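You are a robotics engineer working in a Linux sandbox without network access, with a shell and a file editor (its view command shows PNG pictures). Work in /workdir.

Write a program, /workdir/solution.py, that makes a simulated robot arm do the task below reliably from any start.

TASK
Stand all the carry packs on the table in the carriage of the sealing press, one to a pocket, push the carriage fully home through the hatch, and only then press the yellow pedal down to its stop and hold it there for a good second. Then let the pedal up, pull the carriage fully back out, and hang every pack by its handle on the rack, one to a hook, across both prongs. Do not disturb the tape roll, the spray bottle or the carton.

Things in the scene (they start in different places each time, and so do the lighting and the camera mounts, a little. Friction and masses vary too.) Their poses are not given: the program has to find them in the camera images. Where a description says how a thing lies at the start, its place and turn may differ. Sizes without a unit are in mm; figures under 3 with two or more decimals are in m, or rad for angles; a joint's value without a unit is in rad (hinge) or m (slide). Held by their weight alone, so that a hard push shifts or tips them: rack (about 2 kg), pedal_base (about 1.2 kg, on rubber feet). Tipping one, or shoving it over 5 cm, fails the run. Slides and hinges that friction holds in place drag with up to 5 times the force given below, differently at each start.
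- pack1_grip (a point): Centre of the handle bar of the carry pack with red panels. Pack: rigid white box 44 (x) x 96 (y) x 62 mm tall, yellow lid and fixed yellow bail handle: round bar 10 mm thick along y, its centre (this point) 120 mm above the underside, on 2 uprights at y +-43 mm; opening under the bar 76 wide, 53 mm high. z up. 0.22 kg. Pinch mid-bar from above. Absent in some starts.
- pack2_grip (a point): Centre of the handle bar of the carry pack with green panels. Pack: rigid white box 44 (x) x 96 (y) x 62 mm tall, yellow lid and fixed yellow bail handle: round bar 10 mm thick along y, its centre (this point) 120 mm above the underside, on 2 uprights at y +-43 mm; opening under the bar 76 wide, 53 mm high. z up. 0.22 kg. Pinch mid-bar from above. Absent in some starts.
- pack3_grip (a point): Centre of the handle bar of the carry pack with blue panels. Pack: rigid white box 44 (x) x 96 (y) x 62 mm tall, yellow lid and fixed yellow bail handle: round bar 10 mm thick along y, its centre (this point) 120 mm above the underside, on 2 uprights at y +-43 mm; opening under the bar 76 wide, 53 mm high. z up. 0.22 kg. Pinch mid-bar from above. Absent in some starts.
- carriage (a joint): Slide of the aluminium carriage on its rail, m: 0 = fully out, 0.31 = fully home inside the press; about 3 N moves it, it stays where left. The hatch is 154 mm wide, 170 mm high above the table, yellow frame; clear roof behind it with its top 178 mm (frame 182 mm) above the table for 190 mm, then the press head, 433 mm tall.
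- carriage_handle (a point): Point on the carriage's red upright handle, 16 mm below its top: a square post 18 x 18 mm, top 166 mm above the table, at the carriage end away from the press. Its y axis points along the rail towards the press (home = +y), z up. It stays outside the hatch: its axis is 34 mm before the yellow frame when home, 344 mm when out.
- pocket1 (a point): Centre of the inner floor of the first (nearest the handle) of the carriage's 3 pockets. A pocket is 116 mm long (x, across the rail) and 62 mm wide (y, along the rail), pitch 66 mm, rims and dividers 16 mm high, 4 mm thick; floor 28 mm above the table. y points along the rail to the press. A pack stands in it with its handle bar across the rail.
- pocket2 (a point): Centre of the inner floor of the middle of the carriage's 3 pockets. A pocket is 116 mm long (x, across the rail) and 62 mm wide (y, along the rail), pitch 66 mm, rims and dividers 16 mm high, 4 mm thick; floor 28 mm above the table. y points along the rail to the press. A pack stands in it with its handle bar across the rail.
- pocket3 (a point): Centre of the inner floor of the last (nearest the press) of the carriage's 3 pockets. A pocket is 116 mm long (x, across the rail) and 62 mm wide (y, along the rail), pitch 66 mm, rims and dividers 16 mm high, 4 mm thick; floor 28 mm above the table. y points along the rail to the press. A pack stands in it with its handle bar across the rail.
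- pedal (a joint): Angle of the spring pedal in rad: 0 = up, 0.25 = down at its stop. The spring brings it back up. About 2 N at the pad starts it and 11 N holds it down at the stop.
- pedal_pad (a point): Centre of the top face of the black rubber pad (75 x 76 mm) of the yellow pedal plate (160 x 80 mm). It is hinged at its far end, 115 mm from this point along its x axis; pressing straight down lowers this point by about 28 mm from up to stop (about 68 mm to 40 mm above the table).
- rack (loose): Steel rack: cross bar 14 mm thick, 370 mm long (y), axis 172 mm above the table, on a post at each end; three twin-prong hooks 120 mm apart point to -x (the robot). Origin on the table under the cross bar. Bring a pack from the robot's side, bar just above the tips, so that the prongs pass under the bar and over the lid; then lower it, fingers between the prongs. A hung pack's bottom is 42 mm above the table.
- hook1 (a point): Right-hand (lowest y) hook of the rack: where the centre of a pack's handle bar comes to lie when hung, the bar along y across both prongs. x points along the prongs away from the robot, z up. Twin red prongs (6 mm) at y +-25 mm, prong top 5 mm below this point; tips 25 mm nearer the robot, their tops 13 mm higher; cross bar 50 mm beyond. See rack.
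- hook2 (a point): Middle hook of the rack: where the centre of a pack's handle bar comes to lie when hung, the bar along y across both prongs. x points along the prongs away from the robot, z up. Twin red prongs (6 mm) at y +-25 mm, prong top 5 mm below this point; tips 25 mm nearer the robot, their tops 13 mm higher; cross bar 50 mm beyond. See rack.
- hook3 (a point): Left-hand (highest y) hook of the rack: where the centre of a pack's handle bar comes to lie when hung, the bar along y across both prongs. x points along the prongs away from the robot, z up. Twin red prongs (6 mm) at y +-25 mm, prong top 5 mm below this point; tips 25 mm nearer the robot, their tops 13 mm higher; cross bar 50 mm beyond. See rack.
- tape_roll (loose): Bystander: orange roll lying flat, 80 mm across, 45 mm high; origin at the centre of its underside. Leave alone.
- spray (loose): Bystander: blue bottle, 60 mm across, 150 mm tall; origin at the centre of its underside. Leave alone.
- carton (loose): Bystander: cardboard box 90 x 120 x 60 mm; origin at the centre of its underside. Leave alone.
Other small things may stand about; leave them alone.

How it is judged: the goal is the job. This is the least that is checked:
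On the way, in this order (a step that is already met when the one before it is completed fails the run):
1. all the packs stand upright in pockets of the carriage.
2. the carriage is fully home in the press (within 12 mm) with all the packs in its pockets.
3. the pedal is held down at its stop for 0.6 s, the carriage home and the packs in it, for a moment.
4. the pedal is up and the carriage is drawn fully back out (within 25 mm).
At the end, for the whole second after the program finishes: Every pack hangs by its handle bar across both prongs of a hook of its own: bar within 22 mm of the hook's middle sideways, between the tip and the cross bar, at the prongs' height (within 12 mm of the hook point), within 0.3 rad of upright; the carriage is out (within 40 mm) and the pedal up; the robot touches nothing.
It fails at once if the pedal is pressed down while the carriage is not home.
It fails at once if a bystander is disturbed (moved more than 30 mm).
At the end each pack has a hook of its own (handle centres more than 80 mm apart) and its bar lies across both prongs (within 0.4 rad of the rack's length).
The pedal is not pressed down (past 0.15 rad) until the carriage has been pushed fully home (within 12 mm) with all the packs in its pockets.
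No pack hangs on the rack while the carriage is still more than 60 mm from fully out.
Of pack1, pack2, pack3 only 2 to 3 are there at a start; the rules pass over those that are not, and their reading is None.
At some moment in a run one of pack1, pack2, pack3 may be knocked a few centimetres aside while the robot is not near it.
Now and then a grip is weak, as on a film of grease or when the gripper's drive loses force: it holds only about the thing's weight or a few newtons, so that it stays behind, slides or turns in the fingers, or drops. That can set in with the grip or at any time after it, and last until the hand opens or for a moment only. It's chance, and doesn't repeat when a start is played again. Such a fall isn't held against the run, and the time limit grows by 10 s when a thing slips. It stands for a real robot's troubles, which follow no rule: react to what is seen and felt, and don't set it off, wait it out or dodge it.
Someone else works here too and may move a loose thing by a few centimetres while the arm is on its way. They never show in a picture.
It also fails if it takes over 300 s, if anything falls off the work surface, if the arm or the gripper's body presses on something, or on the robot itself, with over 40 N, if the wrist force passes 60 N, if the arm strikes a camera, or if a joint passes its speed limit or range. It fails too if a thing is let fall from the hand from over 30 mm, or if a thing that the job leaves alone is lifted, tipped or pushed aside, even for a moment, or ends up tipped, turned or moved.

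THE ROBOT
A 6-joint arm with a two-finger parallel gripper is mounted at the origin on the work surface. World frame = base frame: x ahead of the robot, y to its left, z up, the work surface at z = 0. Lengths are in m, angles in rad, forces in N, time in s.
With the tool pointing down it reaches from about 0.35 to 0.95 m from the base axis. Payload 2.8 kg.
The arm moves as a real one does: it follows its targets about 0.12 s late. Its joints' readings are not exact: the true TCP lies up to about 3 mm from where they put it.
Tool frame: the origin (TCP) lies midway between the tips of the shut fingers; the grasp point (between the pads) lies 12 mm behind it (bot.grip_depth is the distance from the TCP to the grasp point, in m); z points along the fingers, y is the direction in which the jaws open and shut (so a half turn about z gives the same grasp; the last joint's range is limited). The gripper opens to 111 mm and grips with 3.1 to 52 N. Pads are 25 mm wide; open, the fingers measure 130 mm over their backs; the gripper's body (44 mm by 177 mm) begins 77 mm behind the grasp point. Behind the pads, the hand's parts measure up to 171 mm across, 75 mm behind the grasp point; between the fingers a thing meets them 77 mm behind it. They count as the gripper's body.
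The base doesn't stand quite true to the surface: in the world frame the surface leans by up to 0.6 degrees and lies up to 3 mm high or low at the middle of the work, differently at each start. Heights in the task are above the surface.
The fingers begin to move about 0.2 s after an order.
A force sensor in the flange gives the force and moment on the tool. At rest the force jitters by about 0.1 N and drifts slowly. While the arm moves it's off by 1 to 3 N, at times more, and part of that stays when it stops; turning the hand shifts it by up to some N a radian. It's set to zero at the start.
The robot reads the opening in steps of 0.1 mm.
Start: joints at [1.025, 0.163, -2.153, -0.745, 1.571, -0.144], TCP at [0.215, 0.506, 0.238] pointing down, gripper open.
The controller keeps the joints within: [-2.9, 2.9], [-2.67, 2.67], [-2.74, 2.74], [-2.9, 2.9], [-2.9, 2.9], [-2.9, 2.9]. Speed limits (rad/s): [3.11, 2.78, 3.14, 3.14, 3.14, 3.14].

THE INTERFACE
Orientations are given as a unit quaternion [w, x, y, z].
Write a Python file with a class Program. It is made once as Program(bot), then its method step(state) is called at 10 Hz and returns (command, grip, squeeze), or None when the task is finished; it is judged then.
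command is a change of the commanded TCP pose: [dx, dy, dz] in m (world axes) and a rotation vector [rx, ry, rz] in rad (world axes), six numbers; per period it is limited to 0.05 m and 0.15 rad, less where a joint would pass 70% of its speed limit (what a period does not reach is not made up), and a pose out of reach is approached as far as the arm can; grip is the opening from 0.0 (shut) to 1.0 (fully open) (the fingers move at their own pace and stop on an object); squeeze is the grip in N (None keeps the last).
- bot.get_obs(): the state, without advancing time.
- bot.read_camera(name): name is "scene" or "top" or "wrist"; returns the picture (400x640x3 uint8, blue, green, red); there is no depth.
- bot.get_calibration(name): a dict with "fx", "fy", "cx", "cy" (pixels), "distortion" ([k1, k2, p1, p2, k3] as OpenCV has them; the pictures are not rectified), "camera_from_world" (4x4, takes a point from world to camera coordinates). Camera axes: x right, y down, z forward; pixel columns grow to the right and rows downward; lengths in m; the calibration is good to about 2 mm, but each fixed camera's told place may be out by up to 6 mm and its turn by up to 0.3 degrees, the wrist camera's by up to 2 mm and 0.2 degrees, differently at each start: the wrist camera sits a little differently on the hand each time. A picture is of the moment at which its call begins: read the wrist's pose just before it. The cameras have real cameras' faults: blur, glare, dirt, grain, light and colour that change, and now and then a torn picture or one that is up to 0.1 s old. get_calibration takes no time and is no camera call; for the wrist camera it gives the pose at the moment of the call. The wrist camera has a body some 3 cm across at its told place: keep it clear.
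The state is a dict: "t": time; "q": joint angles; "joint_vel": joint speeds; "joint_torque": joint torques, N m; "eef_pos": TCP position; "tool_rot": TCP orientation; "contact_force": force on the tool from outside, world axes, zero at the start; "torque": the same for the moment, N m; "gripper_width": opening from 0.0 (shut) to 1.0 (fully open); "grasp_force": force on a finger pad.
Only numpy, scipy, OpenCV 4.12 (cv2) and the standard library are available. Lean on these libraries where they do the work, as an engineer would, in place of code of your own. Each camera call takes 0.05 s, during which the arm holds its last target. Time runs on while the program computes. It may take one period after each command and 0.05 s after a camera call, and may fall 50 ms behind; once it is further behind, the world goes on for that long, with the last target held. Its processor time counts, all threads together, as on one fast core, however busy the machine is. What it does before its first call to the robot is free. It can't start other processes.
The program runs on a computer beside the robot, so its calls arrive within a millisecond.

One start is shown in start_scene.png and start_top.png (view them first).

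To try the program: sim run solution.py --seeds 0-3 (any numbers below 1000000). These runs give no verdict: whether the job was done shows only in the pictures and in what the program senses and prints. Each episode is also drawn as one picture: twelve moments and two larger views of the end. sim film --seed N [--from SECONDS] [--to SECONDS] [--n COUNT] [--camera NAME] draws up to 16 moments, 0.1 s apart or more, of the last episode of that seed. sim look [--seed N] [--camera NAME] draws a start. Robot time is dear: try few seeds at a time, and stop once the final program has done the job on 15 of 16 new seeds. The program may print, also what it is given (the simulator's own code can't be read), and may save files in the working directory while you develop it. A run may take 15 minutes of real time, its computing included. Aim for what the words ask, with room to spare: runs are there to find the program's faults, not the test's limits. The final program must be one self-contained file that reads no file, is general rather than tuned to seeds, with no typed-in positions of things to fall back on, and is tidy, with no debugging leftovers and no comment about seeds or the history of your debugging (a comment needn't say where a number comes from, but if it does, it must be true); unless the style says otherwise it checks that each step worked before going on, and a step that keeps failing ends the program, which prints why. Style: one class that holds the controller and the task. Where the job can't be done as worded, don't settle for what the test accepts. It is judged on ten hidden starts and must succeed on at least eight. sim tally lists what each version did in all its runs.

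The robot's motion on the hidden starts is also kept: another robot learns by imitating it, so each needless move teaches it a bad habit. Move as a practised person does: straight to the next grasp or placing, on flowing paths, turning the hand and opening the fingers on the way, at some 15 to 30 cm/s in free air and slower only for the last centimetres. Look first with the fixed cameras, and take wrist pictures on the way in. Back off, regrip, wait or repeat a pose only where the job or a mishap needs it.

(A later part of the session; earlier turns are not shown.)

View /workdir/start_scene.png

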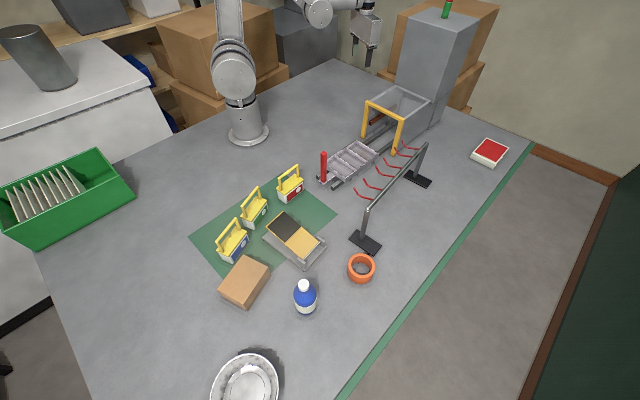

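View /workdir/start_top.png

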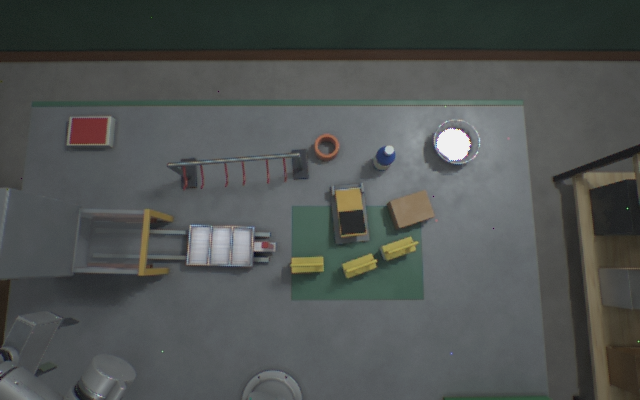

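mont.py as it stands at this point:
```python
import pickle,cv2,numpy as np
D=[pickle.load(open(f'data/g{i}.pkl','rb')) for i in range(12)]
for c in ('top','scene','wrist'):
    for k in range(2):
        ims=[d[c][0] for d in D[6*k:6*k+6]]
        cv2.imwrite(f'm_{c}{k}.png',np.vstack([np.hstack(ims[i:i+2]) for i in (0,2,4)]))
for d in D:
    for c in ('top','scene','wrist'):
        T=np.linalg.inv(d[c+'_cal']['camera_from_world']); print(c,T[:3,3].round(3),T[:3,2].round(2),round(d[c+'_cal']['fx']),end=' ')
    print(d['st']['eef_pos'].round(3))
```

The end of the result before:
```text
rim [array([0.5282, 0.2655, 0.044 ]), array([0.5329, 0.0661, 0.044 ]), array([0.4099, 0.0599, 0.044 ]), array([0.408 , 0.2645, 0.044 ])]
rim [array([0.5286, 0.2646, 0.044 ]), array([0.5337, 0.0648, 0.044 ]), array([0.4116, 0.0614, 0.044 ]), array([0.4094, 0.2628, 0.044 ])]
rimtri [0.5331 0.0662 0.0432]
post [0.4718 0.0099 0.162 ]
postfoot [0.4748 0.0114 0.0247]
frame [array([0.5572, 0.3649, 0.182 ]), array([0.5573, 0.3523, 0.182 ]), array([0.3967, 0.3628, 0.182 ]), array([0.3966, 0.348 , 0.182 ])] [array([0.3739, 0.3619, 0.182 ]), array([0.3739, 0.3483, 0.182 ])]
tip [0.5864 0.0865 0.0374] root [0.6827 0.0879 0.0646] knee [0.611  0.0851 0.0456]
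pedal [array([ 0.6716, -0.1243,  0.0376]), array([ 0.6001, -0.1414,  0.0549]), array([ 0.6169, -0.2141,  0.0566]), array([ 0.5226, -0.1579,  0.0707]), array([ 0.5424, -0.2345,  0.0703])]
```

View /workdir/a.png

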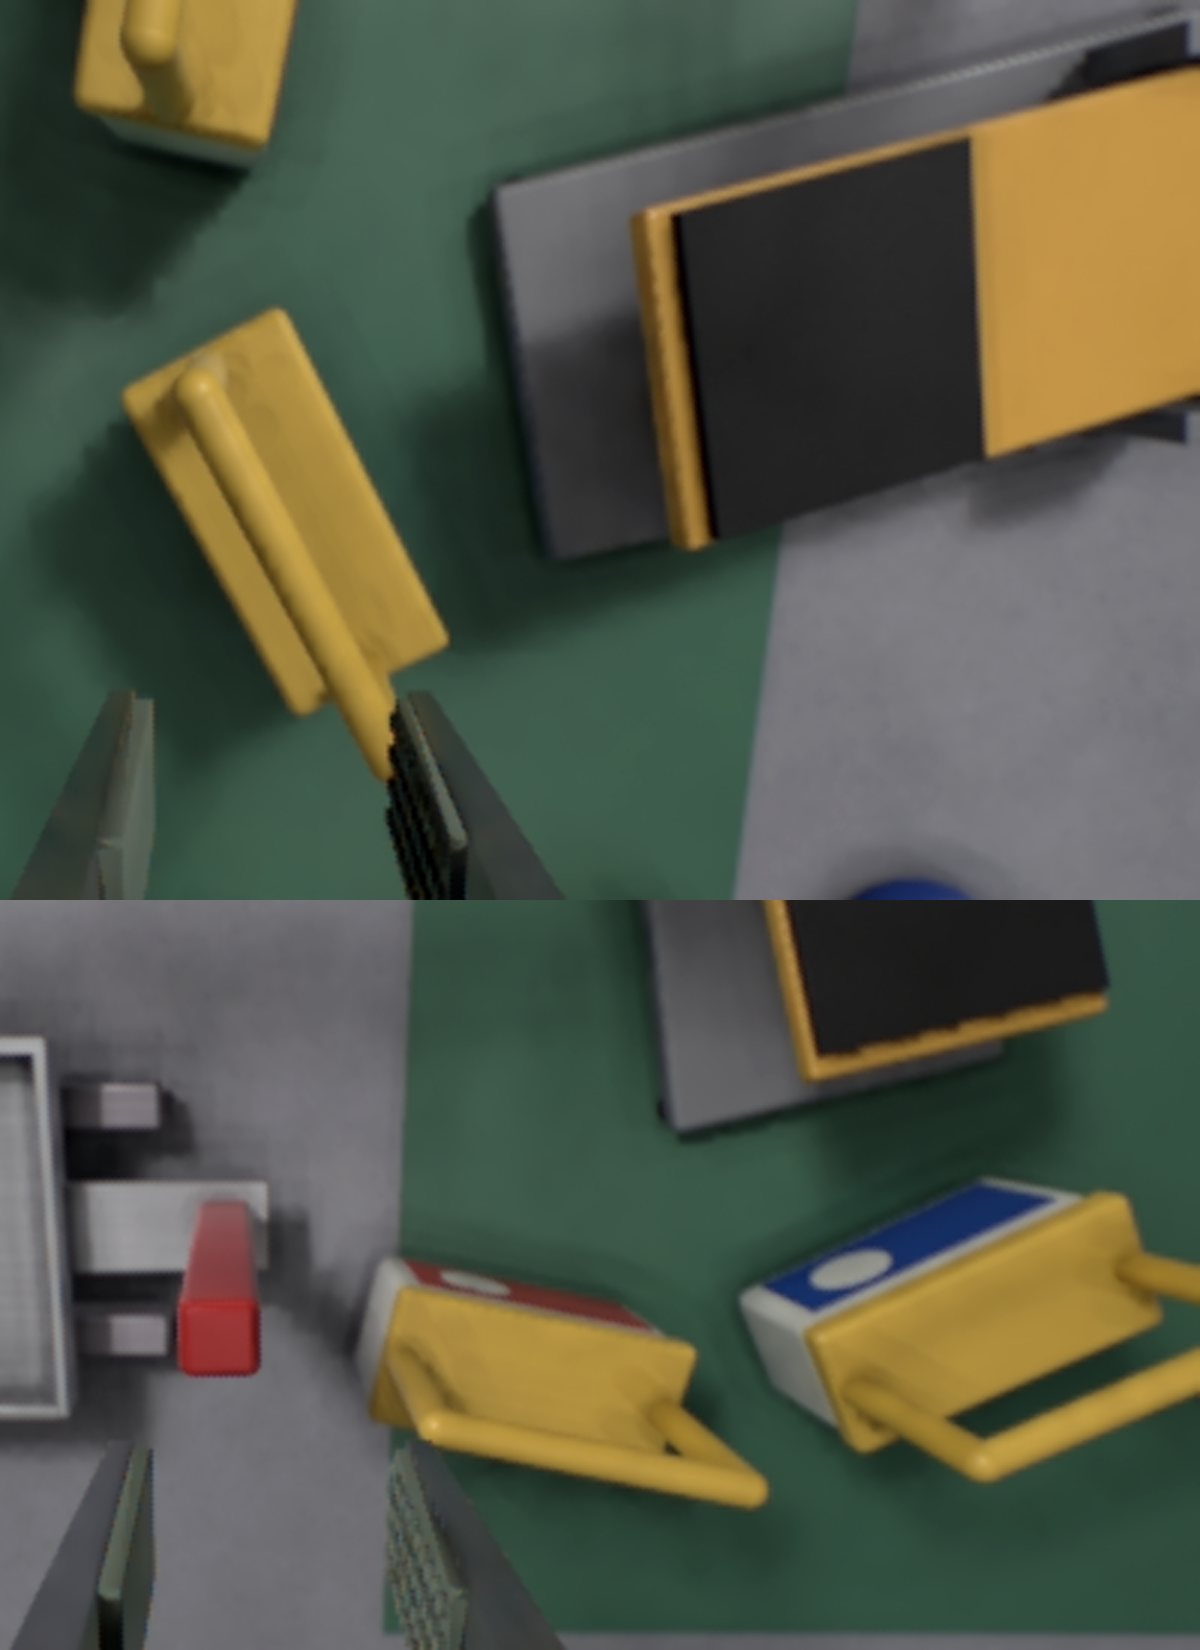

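```bash
cd /workdir; cat > vis.py <<'E'
import itertools
from types import SimpleNamespace

import cv2
import numpy as np
from scipy.optimize import least_squares
from scipy.spatial.transform import Rotation

cv2.setNumThreads(1)

# ---------------------------------------------------------------- shapes
# A shape is a list of convex parts, each given by its corner points.
# A pose is [x, y, z, yaw, pitch, roll].

def box(x, y, z):
    return np.array(list(itertools.product(x, y, z)), float)


def rod(a, b, radius):
    """Round bar from a to b with round ends."""
    ball = np.array([d for d in itertools.product((-1, 0, 1), repeat=3) if any(d)], float)
    ball *= 1.02 * radius / np.linalg.norm(ball, axis=1, keepdims=True)
    return np.vstack([ball + a, ball + b])


def rotation(pose):
    return Rotation.from_euler("ZYX", pose[3:])


def placed(points, pose):
    return rotation(pose).apply(points) + pose[:3]


def project(view, points):
    cam = points @ view.matrix[:, :3].T + view.matrix[:, 3]
    return cam[..., :2] / np.maximum(cam[..., 2:], 0.01)


def sample(image, pixels):
    pixels = pixels.astype(np.float32)
    return cv2.remap(image, pixels[..., 0], pixels[..., 1], cv2.INTER_LINEAR)


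def paint(view, parts, canvas=None):
    """Mask of the pixels that the parts (world points) cover."""
    canvas = np.zeros(view.blocked.shape, np.uint8) if canvas is None else canvas
    for part in parts:
        hull = cv2.convexHull(np.clip(16 * project(view, part), -1e5, 1e5).astype(np.int32))
        cv2.fillConvexPoly(canvas, hull, 1, shift=4)
    return canvas


def make_view(picture, cal):
    """Rectify a picture and turn it into maps of how yellow and how red each pixel is."""
    k = np.array([[cal["fx"], 0, cal["cx"]], [0, cal["fy"], cal["cy"]], [0, 0, 1]])
    image = cv2.undistort(picture, k, np.asarray(cal["distortion"], float))
    image = cv2.GaussianBlur(image.astype(np.float32), (0, 0), 0.8)
    few = image[::8, ::8].reshape(-1, 3)
    grey = few[np.ptp(few, axis=1) <= 0.3 * few.max(axis=1)]
    white = np.median(grey, axis=0) + 1 if len(grey) > 100 else np.full(3, 100.0)
    b, g, r = (c / np.float32(w) for c, w in zip(cv2.split(image), white))
    level = np.maximum(np.maximum(r, g), b) + 0.15
    yellow = (np.minimum(r, g) - b - 0.5 * np.maximum(np.abs(r - g) - 0.3 * level, 0)) / level
    red = np.minimum(r - 2 * g + b, r - np.maximum(g, b)) / level
    return SimpleNamespace(matrix=k @ np.asarray(cal["camera_from_world"])[:3], image=image,
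                           maps={"yellow": np.clip(yellow, 0, 0.5) / 0.5, "red": np.clip(red, 0, 0.5) / 0.5},
                           blocked=np.zeros(level.shape, np.uint8))


def outline(view, parts):
    """Points on the visible outline of the parts: world points and outward pixel normals."""
    points, normals = [], []
    for part in parts:
        pixels = project(view, part)
        order = cv2.convexHull(pixels.astype(np.float32), returnPoints=False)[:, 0]
        order = np.r_[order, order[0]]
        edges = np.diff(pixels[order], axis=0)
        lengths = np.linalg.norm(edges, axis=1) + 1e-9
        arc = np.r_[0, np.cumsum(lengths)]
        at = np.arange(0.5, arc[-1], max(2.0, arc[-1] / 70))
        edge = np.searchsorted(arc, at) - 1
        share = ((at - arc[edge]) / lengths[edge])[:, None]
        points.append(part[order[edge]] * (1 - share) + part[order[edge + 1]] * share)
        normals.append(edges[edge, ::-1] * (1, -1) / lengths[edge, None])
    points, normals = np.vstack(points), np.vstack(normals)
    pixels = project(view, points)
    height, width = view.blocked.shape
    keep = np.all((pixels > 5) & (pixels < (width - 6, height - 6)), axis=1)
    points, normals, pixels = points[keep], normals[keep], pixels[keep]
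    (u, v), (uo, vo) = np.rint(pixels).astype(int).T, np.rint(pixels + 2.5 * normals).astype(int).T
    keep = (view.blocked[v, u] == 0) & (paint(view, parts)[vo, uo] == 0)
    return points[keep], normals[keep]


def match_edges(view, colour, parts, reach):
    """For each outline point, where along its normal the colour ends in the picture."""
    points, normals = outline(view, parts)
    if len(points) == 0:
        return points, normals, np.zeros((0, 2)), np.zeros(0, bool)
    pixels = project(view, points)
    steps = np.arange(-reach - 1, reach + 1.1, 0.5)
    profile = sample(view.maps[colour], pixels[:, None] + steps[:, None] * normals[:, None])
    fall = np.maximum(profile[:, :-4] - profile[:, 4:], 0)
    steps = steps[2:-2]
    best = np.argmax(fall * (1 - 0.5 * (steps / reach) ** 2), axis=1)
    peak = fall[np.arange(len(best)), best]
    weight = np.maximum(fall - 0.6 * peak[:, None], 0) * (np.abs(steps - steps[best, None]) <= 2.5) + 1e-9
    shift = weight @ steps / weight.sum(axis=1)
    return points, normals, pixels + shift[:, None] * normals, peak > 0.1


def fit(views, model, guess, spread, reaches):
    """Pose at which the model's outline lies on the colour edges, and the share of it that does.

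    spread says how far each of the six values may be from the guess (0: not at all)."""
    guess, spread = np.array(guess, float), np.array(spread, float)
    free = np.flatnonzero(spread)
    unit = np.eye(6)[free] * spread

    def misses(z, matches):
        pose = guess + z @ unit
        turn = rotation(pose).as_matrix()
        return np.concatenate([np.sum((project(view, local @ turn.T + pose[:3]) - edge) * normals, axis=1)
                               for view, local, normals, edge in matches])

    z = np.zeros(len(free))
    for reach in reaches:
        pose = guess + z @ unit
        parts = [placed(part, pose) for part in model.parts]
        matches, total = [], 0
        for view in views:
            points, normals, edge, found = match_edges(view, model.colour, parts, reach)
            local = (points[found] - pose[:3]) @ rotation(pose).as_matrix()
            matches.append((view, local, normals[found], edge[found]))
            total += len(points)
        if sum(len(m[1]) for m in matches) < 12:
            return guess, 0.0
        scale = max(0.7, reach / 5)
        z = least_squares(lambda z: np.r_[misses(z, matches), z], z, loss="soft_l1" if reach > 8 else "cauchy",
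                          f_scale=scale, max_nfev=6, ftol=1e-3).x
    return guess + z @ unit, np.sum(np.abs(misses(z, matches)) < 1.5) / total
E
cat > dev.py <<'E'
from vis import *
import pickle,time
np.set_printoptions(precision=4,suppress=True,linewidth=160)
NS=SimpleNamespace
def pack(w=.022,l=.048,t=.008,top=-.058):
    return NS(colour='yellow',parts=[box((-l,l),(-w,w),(top-t,top)),rod((-.043,0,0),(.043,0,0),.005)]+[rod((x,0,top),(x,0,0),.005) for x in(-.043,.043)])
def post(w=.009,z0=.028): return NS(colour='red',parts=[box((-w,w),(-w,w),(z0,.166))])
def frame(w=.089,t=.012,i=.077): return NS(colour='yellow',parts=[box((-w,w),(0,t),(.17,.182)),box((-w,-i),(0,t),(0,.18)),box((i,w),(0,t),(0,.18))])
def rack(kx=0,kz=.154,tx=-.025,tz=.172,rz=.172):
    return NS(colour='red',parts=[rod((kx,y,kz),e,.003) for h in(-.12,0,.12) for y in(h-.025,h+.025) for e in((tx,y,tz),(.043,y,kz+(rz-kz)*(.043-kx)/(.05-kx)))])
def draw(v,m,pose,im=None,k=1):
    im=cv2.resize(v.image.astype(np.uint8),None,fx=k,fy=k) if im is None else im
    p,n=outline(v,[placed(q,pose) for q in m.parts])
    for u in project(v,p): cv2.circle(im,tuple(np.rint((u+.5)*k-.5).astype(int)),0 if k<3 else 1,(255,255,0),-1)
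    return im
E
cat > dims.py <<'E'
from dev import *
log,pics=pickle.load(open('data/ex.pkl','rb'))
t=time.time();V=[make_view(p[2],p[1]) for p in pics];print((time.time()-t)/10)
for v,p in zip(V,pics):
    v.blocked[345:]=1; v.blocked[228:,255:295]=1; v.blocked[228:,365:410]=1;v.blocked[300:,130:550]=1
def dims(f,d0,views,pose,spread=[.01,.01,.003,.1,0,0]):
    d0=np.array(d0,float);d=d0.copy()
    def cost(d):
        m=f(*d);r=[]
        p,q=fit(views,m,pose,spread,(8,4,3))
        for v in views:
            P,n,e,ok=match_edges(v,m.colour,[placed(a,p) for a in m.parts],4)
            r.append(np.where(ok,np.minimum(np.sum((project(v,P)-e)*n,1)**2,4),4))
        return np.concatenate(r).mean(),p,q
    for st in(.002,.002,.001,.001,.0005):
        for i in range(len(d)):
            d=min([d+np.eye(len(d))[i]*s for s in(0,-st,st)],key=lambda x:cost(x)[0])
    print(f.__name__,d,cost(d))
    for v in views: print('   ',fit([v],f(*d),cost(d)[1],spread,(8,4,3)))
    return f(*d),cost(d)[1]
ims=[cv2.resize(v.image.astype(np.uint8),None,fx=1,fy=1) for v in V]
for f,d,vi,p in [(pack,(.022,.048,.008,-.058),(3,8,9),(.45,-.225,.12,2.05,0,0)),(post,(.009,.028),(1,2,3,4),(.472,.01,0,0.02,0,0)),(frame,(.089,.012,.077),(0,1),(.465,.35,0,.02,0,0)),(rack,(0,.154,-.025,.172,.172),(1,2,4,5,6),(.605,.158,0,.02,0,0))]:
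    views=[V[i] for i in vi]
    t=time.time();p,q=fit(views,f(*d),p,[.02,.02,.003,.2,0,0],(30,20,12,8,4));print(p,q,time.time()-t)
    m,p=dims(f,d,views,p)
    for i in range(10): draw(V[i],m,p,ims[i])
cv2.imwrite('a.png',np.vstack([np.hstack(ims[i:i+2]) for i in range(0,10,2)]))
E
OMP_NUM_THREADS=1 python3 dims.py
```

View /workdir/a.png

```text
0.014346003532409668
[ 0.4463 -0.2283  0.1209  2.0584  0.      0.    ] 0.5868055555555556 0.05840492248535156
pack [ 0.0235  0.049   0.0075 -0.0595] (np.float64(0.8065617794081726), array([ 0.4458, -0.2302,  0.1187,  2.059 ,  0.    ,  0.    ]), np.float64(0.8860294117647058))
    (array([ 0.4462, -0.2278,  0.1208,  2.0642,  0.    ,  0.    ]), np.float64(0.8345323741007195))
    (array([ 0.4459, -0.2313,  0.1182,  2.0572,  0.    ,  0.    ]), np.float64(0.9636363636363636))
    (array([ 0.446 , -0.2302,  0.1206,  2.053 ,  0.    ,  0.    ]), np.float64(0.9113924050632911))
[ 0.4724  0.0105 -0.0033 -0.1609  0.      0.    ] 0.7976653696498055 0.03835868835449219
post [0.0085 0.028 ] (np.float64(0.6435884400792115), array([ 0.4724,  0.0107, -0.0025, -0.0825,  0.    ,  0.    ]), np.float64(0.9377431906614786))
    (array([ 0.4725,  0.0108, -0.0027, -0.0932,  0.    ,  0.    ]), np.float64(1.0))
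    (array([ 0.4722,  0.01  , -0.0039, -0.129 ,  0.    ,  0.    ]), np.float64(0.9714285714285714))
    (array([ 0.4726,  0.0101, -0.0011,  0.0256,  0.    ,  0.    ]), np.float64(0.9857142857142858))
    (array([ 0.4721,  0.0109, -0.0028, -0.0186,  0.    ,  0.    ]), np.float64(0.9))
[0.4681 0.3497 0.0052 0.0181 0.     0.    ] 0.47547169811320755 0.03156256675720215
frame [0.086  0.014  0.0795] (np.float64(1.466717353690172), array([ 0.4714,  0.3511, -0.0012,  0.0223,  0.    ,  0.    ]), np.float64(0.6691449814126395))
    (array([ 0.4718,  0.3509, -0.0007,  0.0211,  0.    ,  0.    ]), np.float64(0.625))
    (array([ 0.4714,  0.351 , -0.0011,  0.0235,  0.    ,  0.    ]), np.float64(0.6987951807228916))
[ 0.5972  0.1384 -0.0004  0.0512  0.      0.    ] 0.830130668716372 0.08850955963134766
rack [-0.0065  0.1535 -0.024   0.172   0.173 ] (np.float64(0.7058666081556756), array([ 0.5964,  0.1383, -0.0002,  0.0495,  0.    ,  0.    ]), np.float64(0.914543960558751))
    (array([ 0.5962,  0.1383, -0.0003,  0.0487,  0.    ,  0.    ]), np.float64(0.967741935483871))
    (array([ 0.5964,  0.1382, -0.0002,  0.0488,  0.    ,  0.    ]), np.float64(0.8816568047337278))
    (array([ 0.5972,  0.1389, -0.0018,  0.0496,  0.    ,  0.    ]), np.float64(0.991869918699187))
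    (array([ 0.5967,  0.1387, -0.0008,  0.047 ,  0.    ,  0.    ]), np.float64(0.9888888888888889))
    (array([ 0.597 ,  0.1378, -0.0008,  0.053 ,  0.    ,  0.    ]), np.float64(0.9936102236421726))
```

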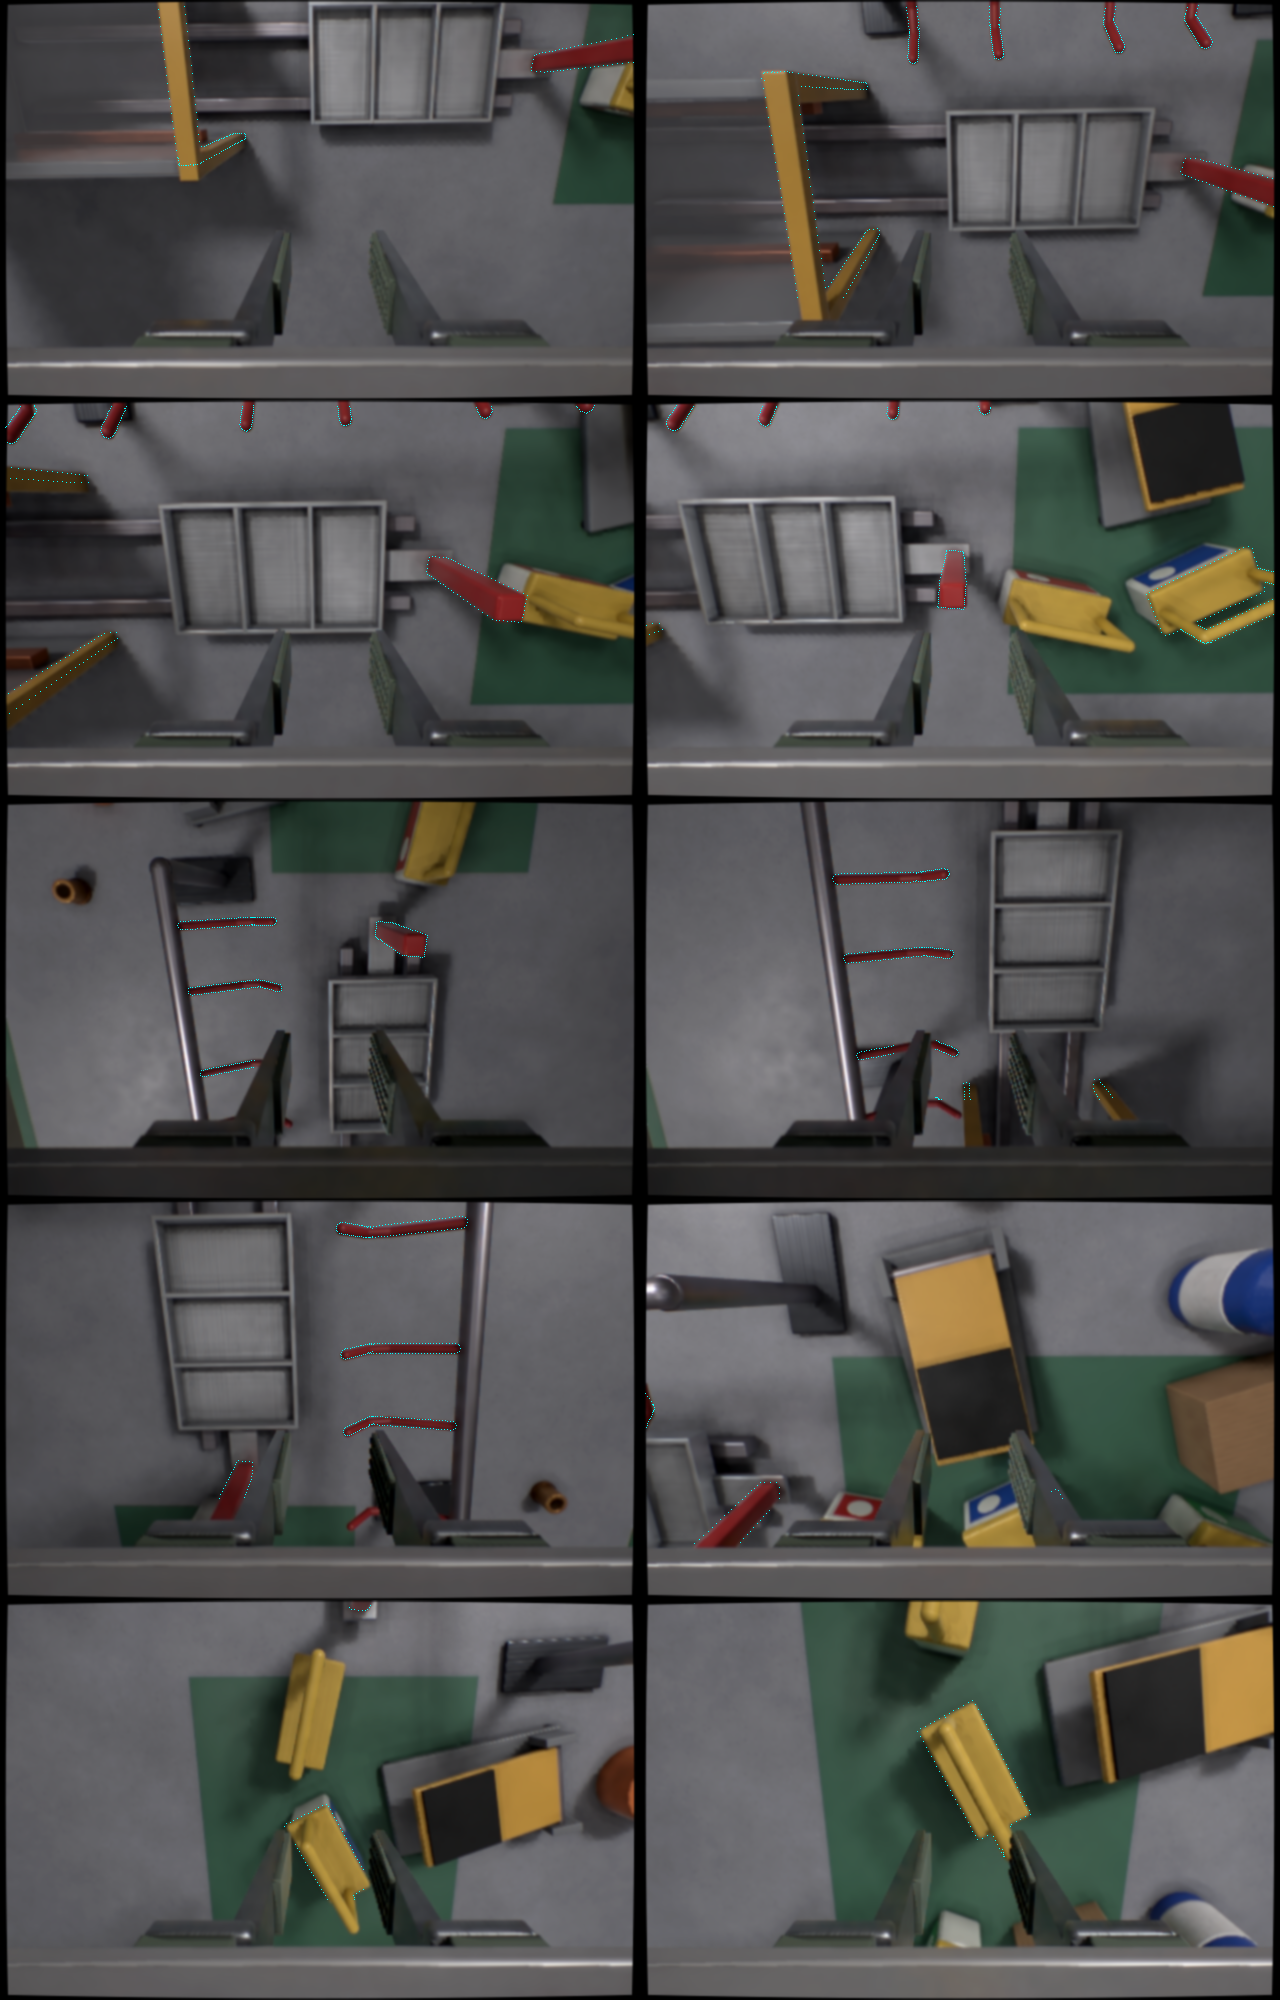

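```bash
cd /workdir; python3 - <<'E'
s=open('vis.py').read()
s+='''

def search(views, model, centre, half, yaws, count, cell=0.004):
    """Best few poses for the model's flat colour patches, within half of centre and at the given yaws."""
    size = int(max(np.hypot(*np.abs(np.reshape(r, (2, 2))).max(axis=1))
                   for _, rects in model.patches for r in rects) / cell) + 5
    ny, nx = (np.asarray(half) / cell).astype(int)[::-1] + size
    grid = np.stack(np.meshgrid(np.arange(-nx, nx + 1), np.arange(-ny, ny + 1)), axis=-1) * cell + centre[:2]
    scores = np.zeros((len(yaws), 2 * (ny - size) + 1, 2 * (nx - size) + 1), np.float32)
    for height, rects in model.patches:
        plane = np.dstack([grid, np.full(grid.shape[:2], height + model.height)])
        seen = sum(sample(view.maps[model.colour], project(view, plane)) for view in views) / len(views)
        for score, yaw in zip(scores, yaws):
            turn = np.array([[np.cos(yaw), np.sin(yaw)], [-np.sin(yaw), np.cos(yaw)]])
            inside = np.zeros((2 * size + 1, 2 * size + 1), np.uint8)
            for x0, x1, y0, y1 in rects:
                corners = np.array([(x0, y0), (x1, y0), (x1, y1), (x0, y1)]) @ turn / cell + size
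                cv2.fillConvexPoly(inside, np.rint(16 * corners).astype(np.int32), 1, shift=4)
            around = cv2.dilate(inside, np.ones((7, 7), np.uint8)) - inside
            kernel = (inside / inside.sum() - around / around.sum()).astype(np.float32)
            score += cv2.matchTemplate(seen, kernel, cv2.TM_CCORR) / len(model.patches)
    best, which = scores.max(axis=0), scores.argmax(axis=0)
    poses = []
    for _ in range(count):
        _, peak, _, (u, v) = cv2.minMaxLoc(best)
        if peak < 0.06:
            break
        poses.append(np.array([*grid[v + size, u + size], model.height, yaws[which[v, u]], 0, 0]))
        if DBG: print('   cand',poses[-1][[0,1,3]],round(peak,2))
        cv2.circle(best, (u, v), int(0.04 / cell), 0, -1)
    return poses
DBG=False

PRONGS = [hook + side for hook in (-0.12, 0, 0.12) for side in (-0.025, 0.025)]
PRONG_LINE = [(-0.025, 0.172), (-0.007, 0.154), (0.002, 0.155), (0.042, 0.170)]
PEDAL_SLOPE = Rotation.from_euler("y", 0.25)

PACK = SimpleNamespace(
    colour="yellow", height=0.120, patches=[(-0.058, [(-0.047, 0.047, -0.021, 0.021)])],
    parts=[box((-0.049, 0.049), (-0.023, 0.023), (-0.066, -0.058)), rod((-0.043, 0, 0), (0.043, 0, 0), 0.005)]
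    + [rod((x, 0, -0.058), (x, 0, 0), 0.005) for x in (-0.043, 0.043)])
POST = SimpleNamespace(
    colour="red", height=0.150, patches=[(z, [(-0.007, 0.007, -0.007, 0.007)]) for z in (-0.07, -0.03, 0.01)],
    parts=[box((-0.0087, 0.0087), (-0.0087, 0.0087), (-0.122, 0.016))])
FRAME = SimpleNamespace(
    colour="yellow", height=0.182, patches=[(0, [(-0.09, 0.09, 0.002, 0.012)])],
    parts=[box((-0.092, 0.092), (0, 0.014), (-0.012, 0))]
    + [box(x, (0, 0.014), (-0.182, -0.002)) for x in ((-0.092, -0.077), (0.077, 0.092))])
RACK = SimpleNamespace(
    colour="red", height=0.162, patches=[(0, [(-0.025, 0.04, y - 0.001, y + 0.001) for y in PRONGS])],
    parts=[rod((x0, y, z0 - 0.162), (x1, y, z1 - 0.162), 0.003)
           for y in PRONGS for (x0, z0), (x1, z1) in zip(PRONG_LINE, PRONG_LINE[1:])])
PEDAL = SimpleNamespace(
    colour="yellow", height=0.068,
    patches=[(-0.02, [(0.038, 0.108, -0.038, 0.038)]), (0.005, [(-0.046, -0.042, -0.038, 0.038)])],
    parts=[PEDAL_SLOPE.apply(box(x, (-0.04, 0.04), (-0.010, -0.003))) for x in ((0.0375, 0.112), (-0.045, -0.0375))])
'''
open('vis.py','w').write(s)
E
cat > t1.py <<'E'
from dev import *
import vis,sys
vis.DBG=len(sys.argv)>1
C=np.array([.6,0]);H=(.33,.6)
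ims=[]
for i in range(12):
    d=pickle.load(open(f'data/g{i}.pkl','rb'))
    top,scene=[make_view(np.median(d[c],axis=0).astype(np.uint8),d[c+'_cal']) for c in('top','scene')]
    im=cv2.resize(top.image.astype(np.uint8),None,fx=2,fy=2)
    print('seed',i)
    for name,m,views,yaws,n in [('frame',FRAME,[top,scene],np.arange(-.4,.41,.08),2),('post',POST,[top,scene],[0],2),('rack',RACK,[top],np.arange(-.4,.41,.04),2),('pedal',PEDAL,[top],np.arange(-.9,.91,.15),2),('pack',PACK,[top],np.arange(0,np.pi,np.pi/14),6)]:
        t=time.time();c=search(views,m,C,H,yaws,n);t1=time.time()-t;out=[]
        for g in c:
            sp=[.01,.01,0,0 if m is POST else .1,0,0]
            p,q=fit([top],m,g,sp,(4,3));p2,q2=fit([scene],m,p,sp,(5,3))
            out.append(f'{p[[0,1,3]].round(3)} {q:.2f} {q2:.2f} d{(1000*(p2-p)[:2]).round()}' if q>.5 and q2>.5 else f'({q:.2f} {q2:.2f})')
            if q>.5 and q2>.5: draw(top,m,p,im,2)
        print('  ',name,f'{t1:.3f} {time.time()-t:.3f}',*out)
    ims.append(im[260:600,220:920])
cv2.imwrite('a.png',np.vstack([np.hstack(ims[i:i+2]) for i in range(0,12,2)]))
E
OMP_NUM_THREADS=1 python3 t1.py
```

View /workdir/a.png

```text
seed 0
   frame 0.030 0.070 [ 0.454  0.263 -0.079] 0.99 1.00 d[-18.  10.] (0.39 0.89)
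   post 0.024 0.049 [ 0.428 -0.052  0.   ] 0.75 1.00 d[-16.   8.] (0.00 0.67)
   rack 0.042 0.102 [0.63  0.182 0.01 ] 0.82 0.83 d[-15.   9.] [ 0.626  0.303 -0.014] 0.57 0.60 d[-12.  10.]
   pedal 0.048 0.081 [ 0.586 -0.164  0.315] 1.00 1.00 d[-14.   0.] [ 0.587 -0.176  0.484] 0.71 1.00 d[-15.  12.]
   pack 0.027 0.134 [ 0.468 -0.181  1.871] 0.93 0.93 d[-13.   1.] [ 0.49  -0.312  1.449] 0.93 0.97 d[-13.  -1.] [ 0.459 -0.421  0.994] 0.95 0.97 d[-12.  -0.] (0.50 0.52) (0.38 0.25) (0.37 0.38)
seed 1
   frame 0.031 0.077 [0.398 0.399 0.077] 1.00 0.98 d[  2. -10.] (0.37 0.28)
   post 0.028 0.055 [0.422 0.067 0.   ] 0.85 0.95 d[ 1. -5.] (0.00 0.76)
   rack 0.050 0.105 [0.633 0.136 0.015] 0.91 0.92 d[  7. -11.] [0.631 0.256 0.02 ] 0.61 0.61 d[  7. -11.]
   pedal 0.044 0.087 [ 0.534 -0.219  0.078] 1.00 0.99 d[  4. -10.] [ 0.531 -0.206 -0.101] 0.58 0.96 d[  8. -24.]
   pack 0.032 0.146 [ 0.414 -0.096  1.753] 0.96 0.98 d[  8. -10.] [ 0.391 -0.33   1.203] 0.98 1.00 d[  8. -10.] [ 0.385 -0.442  1.884] 0.98 0.98 d[ 7. -9.] (0.39 0.27) (0.46 0.50) (0.32 0.54)
seed 2
   frame 0.032 0.090 [ 0.458  0.278 -0.066] 0.95 0.98 d[-10.   4.] (0.38 0.95)
   post 0.015 0.034 [ 0.44  -0.045  0.   ] 0.60 1.00 d[-8.  3.] (0.00 0.59)
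   rack 0.049 0.100 [ 0.634  0.164 -0.037] 0.93 0.88 d[-8.  3.] (0.48 0.45)
   pedal 0.044 0.082 [ 0.581 -0.215  0.175] 1.00 0.97 d[-9.  1.] (0.22 0.25)
   pack 0.027 0.123 [ 0.433 -0.136  1.551] 0.95 1.00 d[-7.  2.] [ 0.459 -0.302  2.096] 0.69 0.95 d[-9.  1.] [ 0.474 -0.412  1.577] 0.83 0.98 d[-6.  2.] (0.37 0.34) (0.28 0.35) (0.26 0.43)
seed 3
   frame 0.029 0.063 [0.468 0.346 0.011] 1.00 0.95 d[ 0. -3.] (0.39 0.28)
   post 0.019 0.039 [0.475 0.005 0.   ] 0.89 1.00 d[ 2. -0.] (0.00 0.68)
   rack 0.038 0.088 [0.6   0.133 0.049] 0.96 0.93 d[-0. -1.] [0.606 0.013 0.056] 0.80 0.61 d[-1. -0.]
   pedal 0.041 0.068 [ 0.575 -0.191  0.229] 1.00 0.97 d[-1.  1.] (0.49 0.90)
   pack 0.020 0.100 [ 0.416 -0.441  1.169] 0.98 0.99 d[5. 2.] [ 0.441 -0.118  1.362] 0.75 1.00 d[2. 2.] [ 0.443 -0.237  2.044] 0.56 0.98 d[4. 3.] (0.42 0.37) (0.31 0.44) (0.19 0.62)
seed 4
   frame 0.026 0.064 [ 0.505  0.298 -0.075] 1.00 0.93 d[-10.  10.] (0.39 0.93)
   post 0.022 0.042 [ 0.483 -0.022  0.   ] 0.82 1.00 d[-7.  6.] (0.00 0.59)
   rack 0.045 0.109 [0.618 0.078 0.059] 0.97 0.96 d[-4.  7.] [0.611 0.198 0.065] 0.64 0.63 d[-5.  8.]
   pedal 0.052 0.089 [ 0.569 -0.226  0.048] 0.97 0.97 d[-5.  3.] [ 0.567 -0.243  0.25 ] 0.55 0.93 d[-4. 19.]
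   pack 0.026 0.123 [ 0.452 -0.376  1.738] 0.93 0.98 d[-2.  4.] [ 0.453 -0.263  1.543] 0.93 1.00 d[-5.  1.] (0.35 0.30) (0.47 0.97) (0.33 0.37) (0.26 0.40)
seed 5
   frame 0.031 0.070 [ 0.445  0.363 -0.044] 0.96 0.99 d[-6. -3.] (0.43 0.31)
   post 0.025 0.054 (0.50 0.97) (0.00 0.62)
   rack 0.050 0.104 [ 0.646  0.154 -0.066] 0.84 0.85 d[-4. -0.] (0.43 0.42)
   pedal 0.047 0.082 [ 0.57  -0.167  0.124] 1.00 0.97 d[-1. -4.] (0.37 0.82)
   pack 0.023 0.174 [ 0.412 -0.124  1.788] 0.96 0.98 d[ 0. -4.] [ 0.435 -0.302  1.214] 0.96 1.00 d[ 4. -4.] [ 0.484 -0.434  1.756] 1.00 0.96 d[ 4. -4.] (0.43 0.26) (0.33 0.45) (0.32 0.43)
seed 6
   frame 0.028 0.059 [ 0.486  0.363 -0.016] 0.99 0.98 d[-3.  9.] (0.38 0.30)
   post 0.020 0.039 [0.482 0.058 0.   ] 1.00 1.00 d[-3.  6.] (0.00 0.72)
   rack 0.046 0.096 [0.654 0.127 0.091] 0.83 0.93 d[-6.  6.] [0.642 0.246 0.078] 0.62 0.63 d[0. 7.]
   pedal 0.053 0.093 [ 0.568 -0.256 -0.109] 1.00 0.99 d[-2.  4.] [ 0.565 -0.262 -0.011] 0.77 0.99 d[ 1. 10.]
   pack 0.029 0.152 [ 0.426 -0.118  1.192] 0.96 0.98 d[-0.  5.] [ 0.432 -0.294  1.775] 0.98 0.94 d[2. 5.] (0.24 0.33) (0.33 0.33) (0.28 0.47) (0.31 0.40)
seed 7
   frame 0.026 0.066 [ 0.449  0.344 -0.038] 0.98 0.98 d[-4. 13.] (0.38 0.27)
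   post 0.022 0.046 [0.433 0.013 0.   ] 0.63 1.00 d[0. 5.] (0.00 0.74)
   rack 0.049 0.123 [0.651 0.121 0.061] 0.96 0.97 d[-2.  6.] [0.644 0.241 0.061] 0.64 0.65 d[-1.  8.]
   pedal 0.041 0.067 [ 0.585 -0.186  0.006] 1.00 1.00 d[-5.  5.] (0.21 0.32)
   pack 0.020 0.108 [ 0.391 -0.22   1.196] 0.91 1.00 d[-1.  4.] [ 0.439 -0.356  1.966] 0.98 0.98 d[-3.  4.] [ 0.469 -0.134  1.428] 0.81 0.95 d[-1.  6.] (0.30 0.43) (0.52 0.18) (0.54 0.24)
seed 8
   frame 0.019 0.043 [0.418 0.33  0.043] 1.00 0.99 d[ 9. -9.] (0.36 0.29)
   post 0.017 0.039 [0.431 0.02  0.   ] 0.94 1.00 d[ 8. -4.] (0.00 0.68)
   rack 0.048 0.116 [ 0.659  0.126 -0.074] 0.97 0.97 d[ 7. -4.] [ 0.668  0.245 -0.081] 0.62 0.63 d[ 9. -6.]
   pedal 0.064 0.097 [ 0.596 -0.19   0.094] 0.99 0.99 d[ 6. -1.] (0.27 0.26)
   pack 0.027 0.135 [ 0.488 -0.385  1.161] 0.98 0.94 d[8. 3.] [ 0.417 -0.178  1.297] 0.77 0.98 d[11. -1.] [ 0.413 -0.329  1.767] 0.87 0.94 d[9. 2.] (0.39 0.33) (0.33 0.52) (0.36 0.39)
seed 9
   frame 0.033 0.073 [0.461 0.284 0.029] 0.88 0.98 d[-12.  -4.] (0.42 0.29)
   post 0.025 0.050 [ 0.476 -0.032  0.   ] 0.69 0.86 d[-12.   2.] (0.00 0.39)
   rack 0.049 0.120 [ 0.62   0.126 -0.045] 0.86 0.81 d[-17.   3.] [ 0.625  0.246 -0.096] 0.63 0.57 d[-12.   3.]
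   pedal 0.058 0.100 [ 0.59  -0.207 -0.065] 0.97 0.99 d[-13.   0.] [ 0.589 -0.189 -0.314] 0.53 0.95 d[-12. -17.]
   pack 0.026 0.133 [ 0.437 -0.18   1.349] 0.95 1.00 d[-10.   1.] [ 0.473 -0.304  1.737] 0.95 0.97 d[-11.  -0.] [ 0.461 -0.411  1.235] 0.98 0.99 d[-9.  2.] (0.53 0.34) (0.44 0.55) (0.37 0.34)
seed 10
   frame 0.029 0.067 [ 0.457  0.284 -0.063] 1.00 0.99 d[-4. 10.] (0.42 0.27)
   post 0.025 0.051 [ 0.438 -0.031  0.   ] 0.62 0.86 d[-4.  1.] (0.00 0.49)
   rack 0.049 0.127 [ 0.626  0.171 -0.016] 0.87 0.88 d[1. 8.] [ 0.628  0.291 -0.028] 0.63 0.63 d[ 0. 10.]
   pedal 0.055 0.092 [ 0.602 -0.162  0.307] 0.99 0.97 d[-0.  4.] (0.32 0.61)
   pack 0.026 0.123 [ 0.447 -0.141  1.423] 1.00 0.97 d[1. 6.] [ 0.444 -0.273  1.317] 0.95 0.99 d[1. 5.] [ 0.444 -0.387  1.217] 0.98 0.99 d[2. 5.] (0.34 0.39) (0.31 0.32) (0.30 0.35)
seed 11
   frame 0.027 0.062 [ 0.474  0.256 -0.07 ] 0.99 0.98 d[ 4. -8.] (0.43 0.30)
   post 0.023 0.042 [ 0.451 -0.081  0.   ] 0.67 1.00 d[ 3. -5.] (0.00 0.70)
   rack 0.041 0.104 [0.642 0.147 0.096] 0.96 0.91 d[ 5. -6.] [0.631 0.266 0.089] 0.64 0.60 d[ 4. -7.]
   pedal 0.057 0.094 [ 0.581 -0.22   0.242] 0.89 0.96 d[ 1. -5.] (0.33 0.62)
   pack 0.028 0.149 [ 0.405 -0.44   1.233] 0.98 1.00 d[ 4. -3.] (0.36 0.27) (0.63 0.40) (0.32 0.39) [ 0.443 -0.29   1.5  ] 0.96 0.98 d[ 5. -4.] (0.20 0.41)
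```

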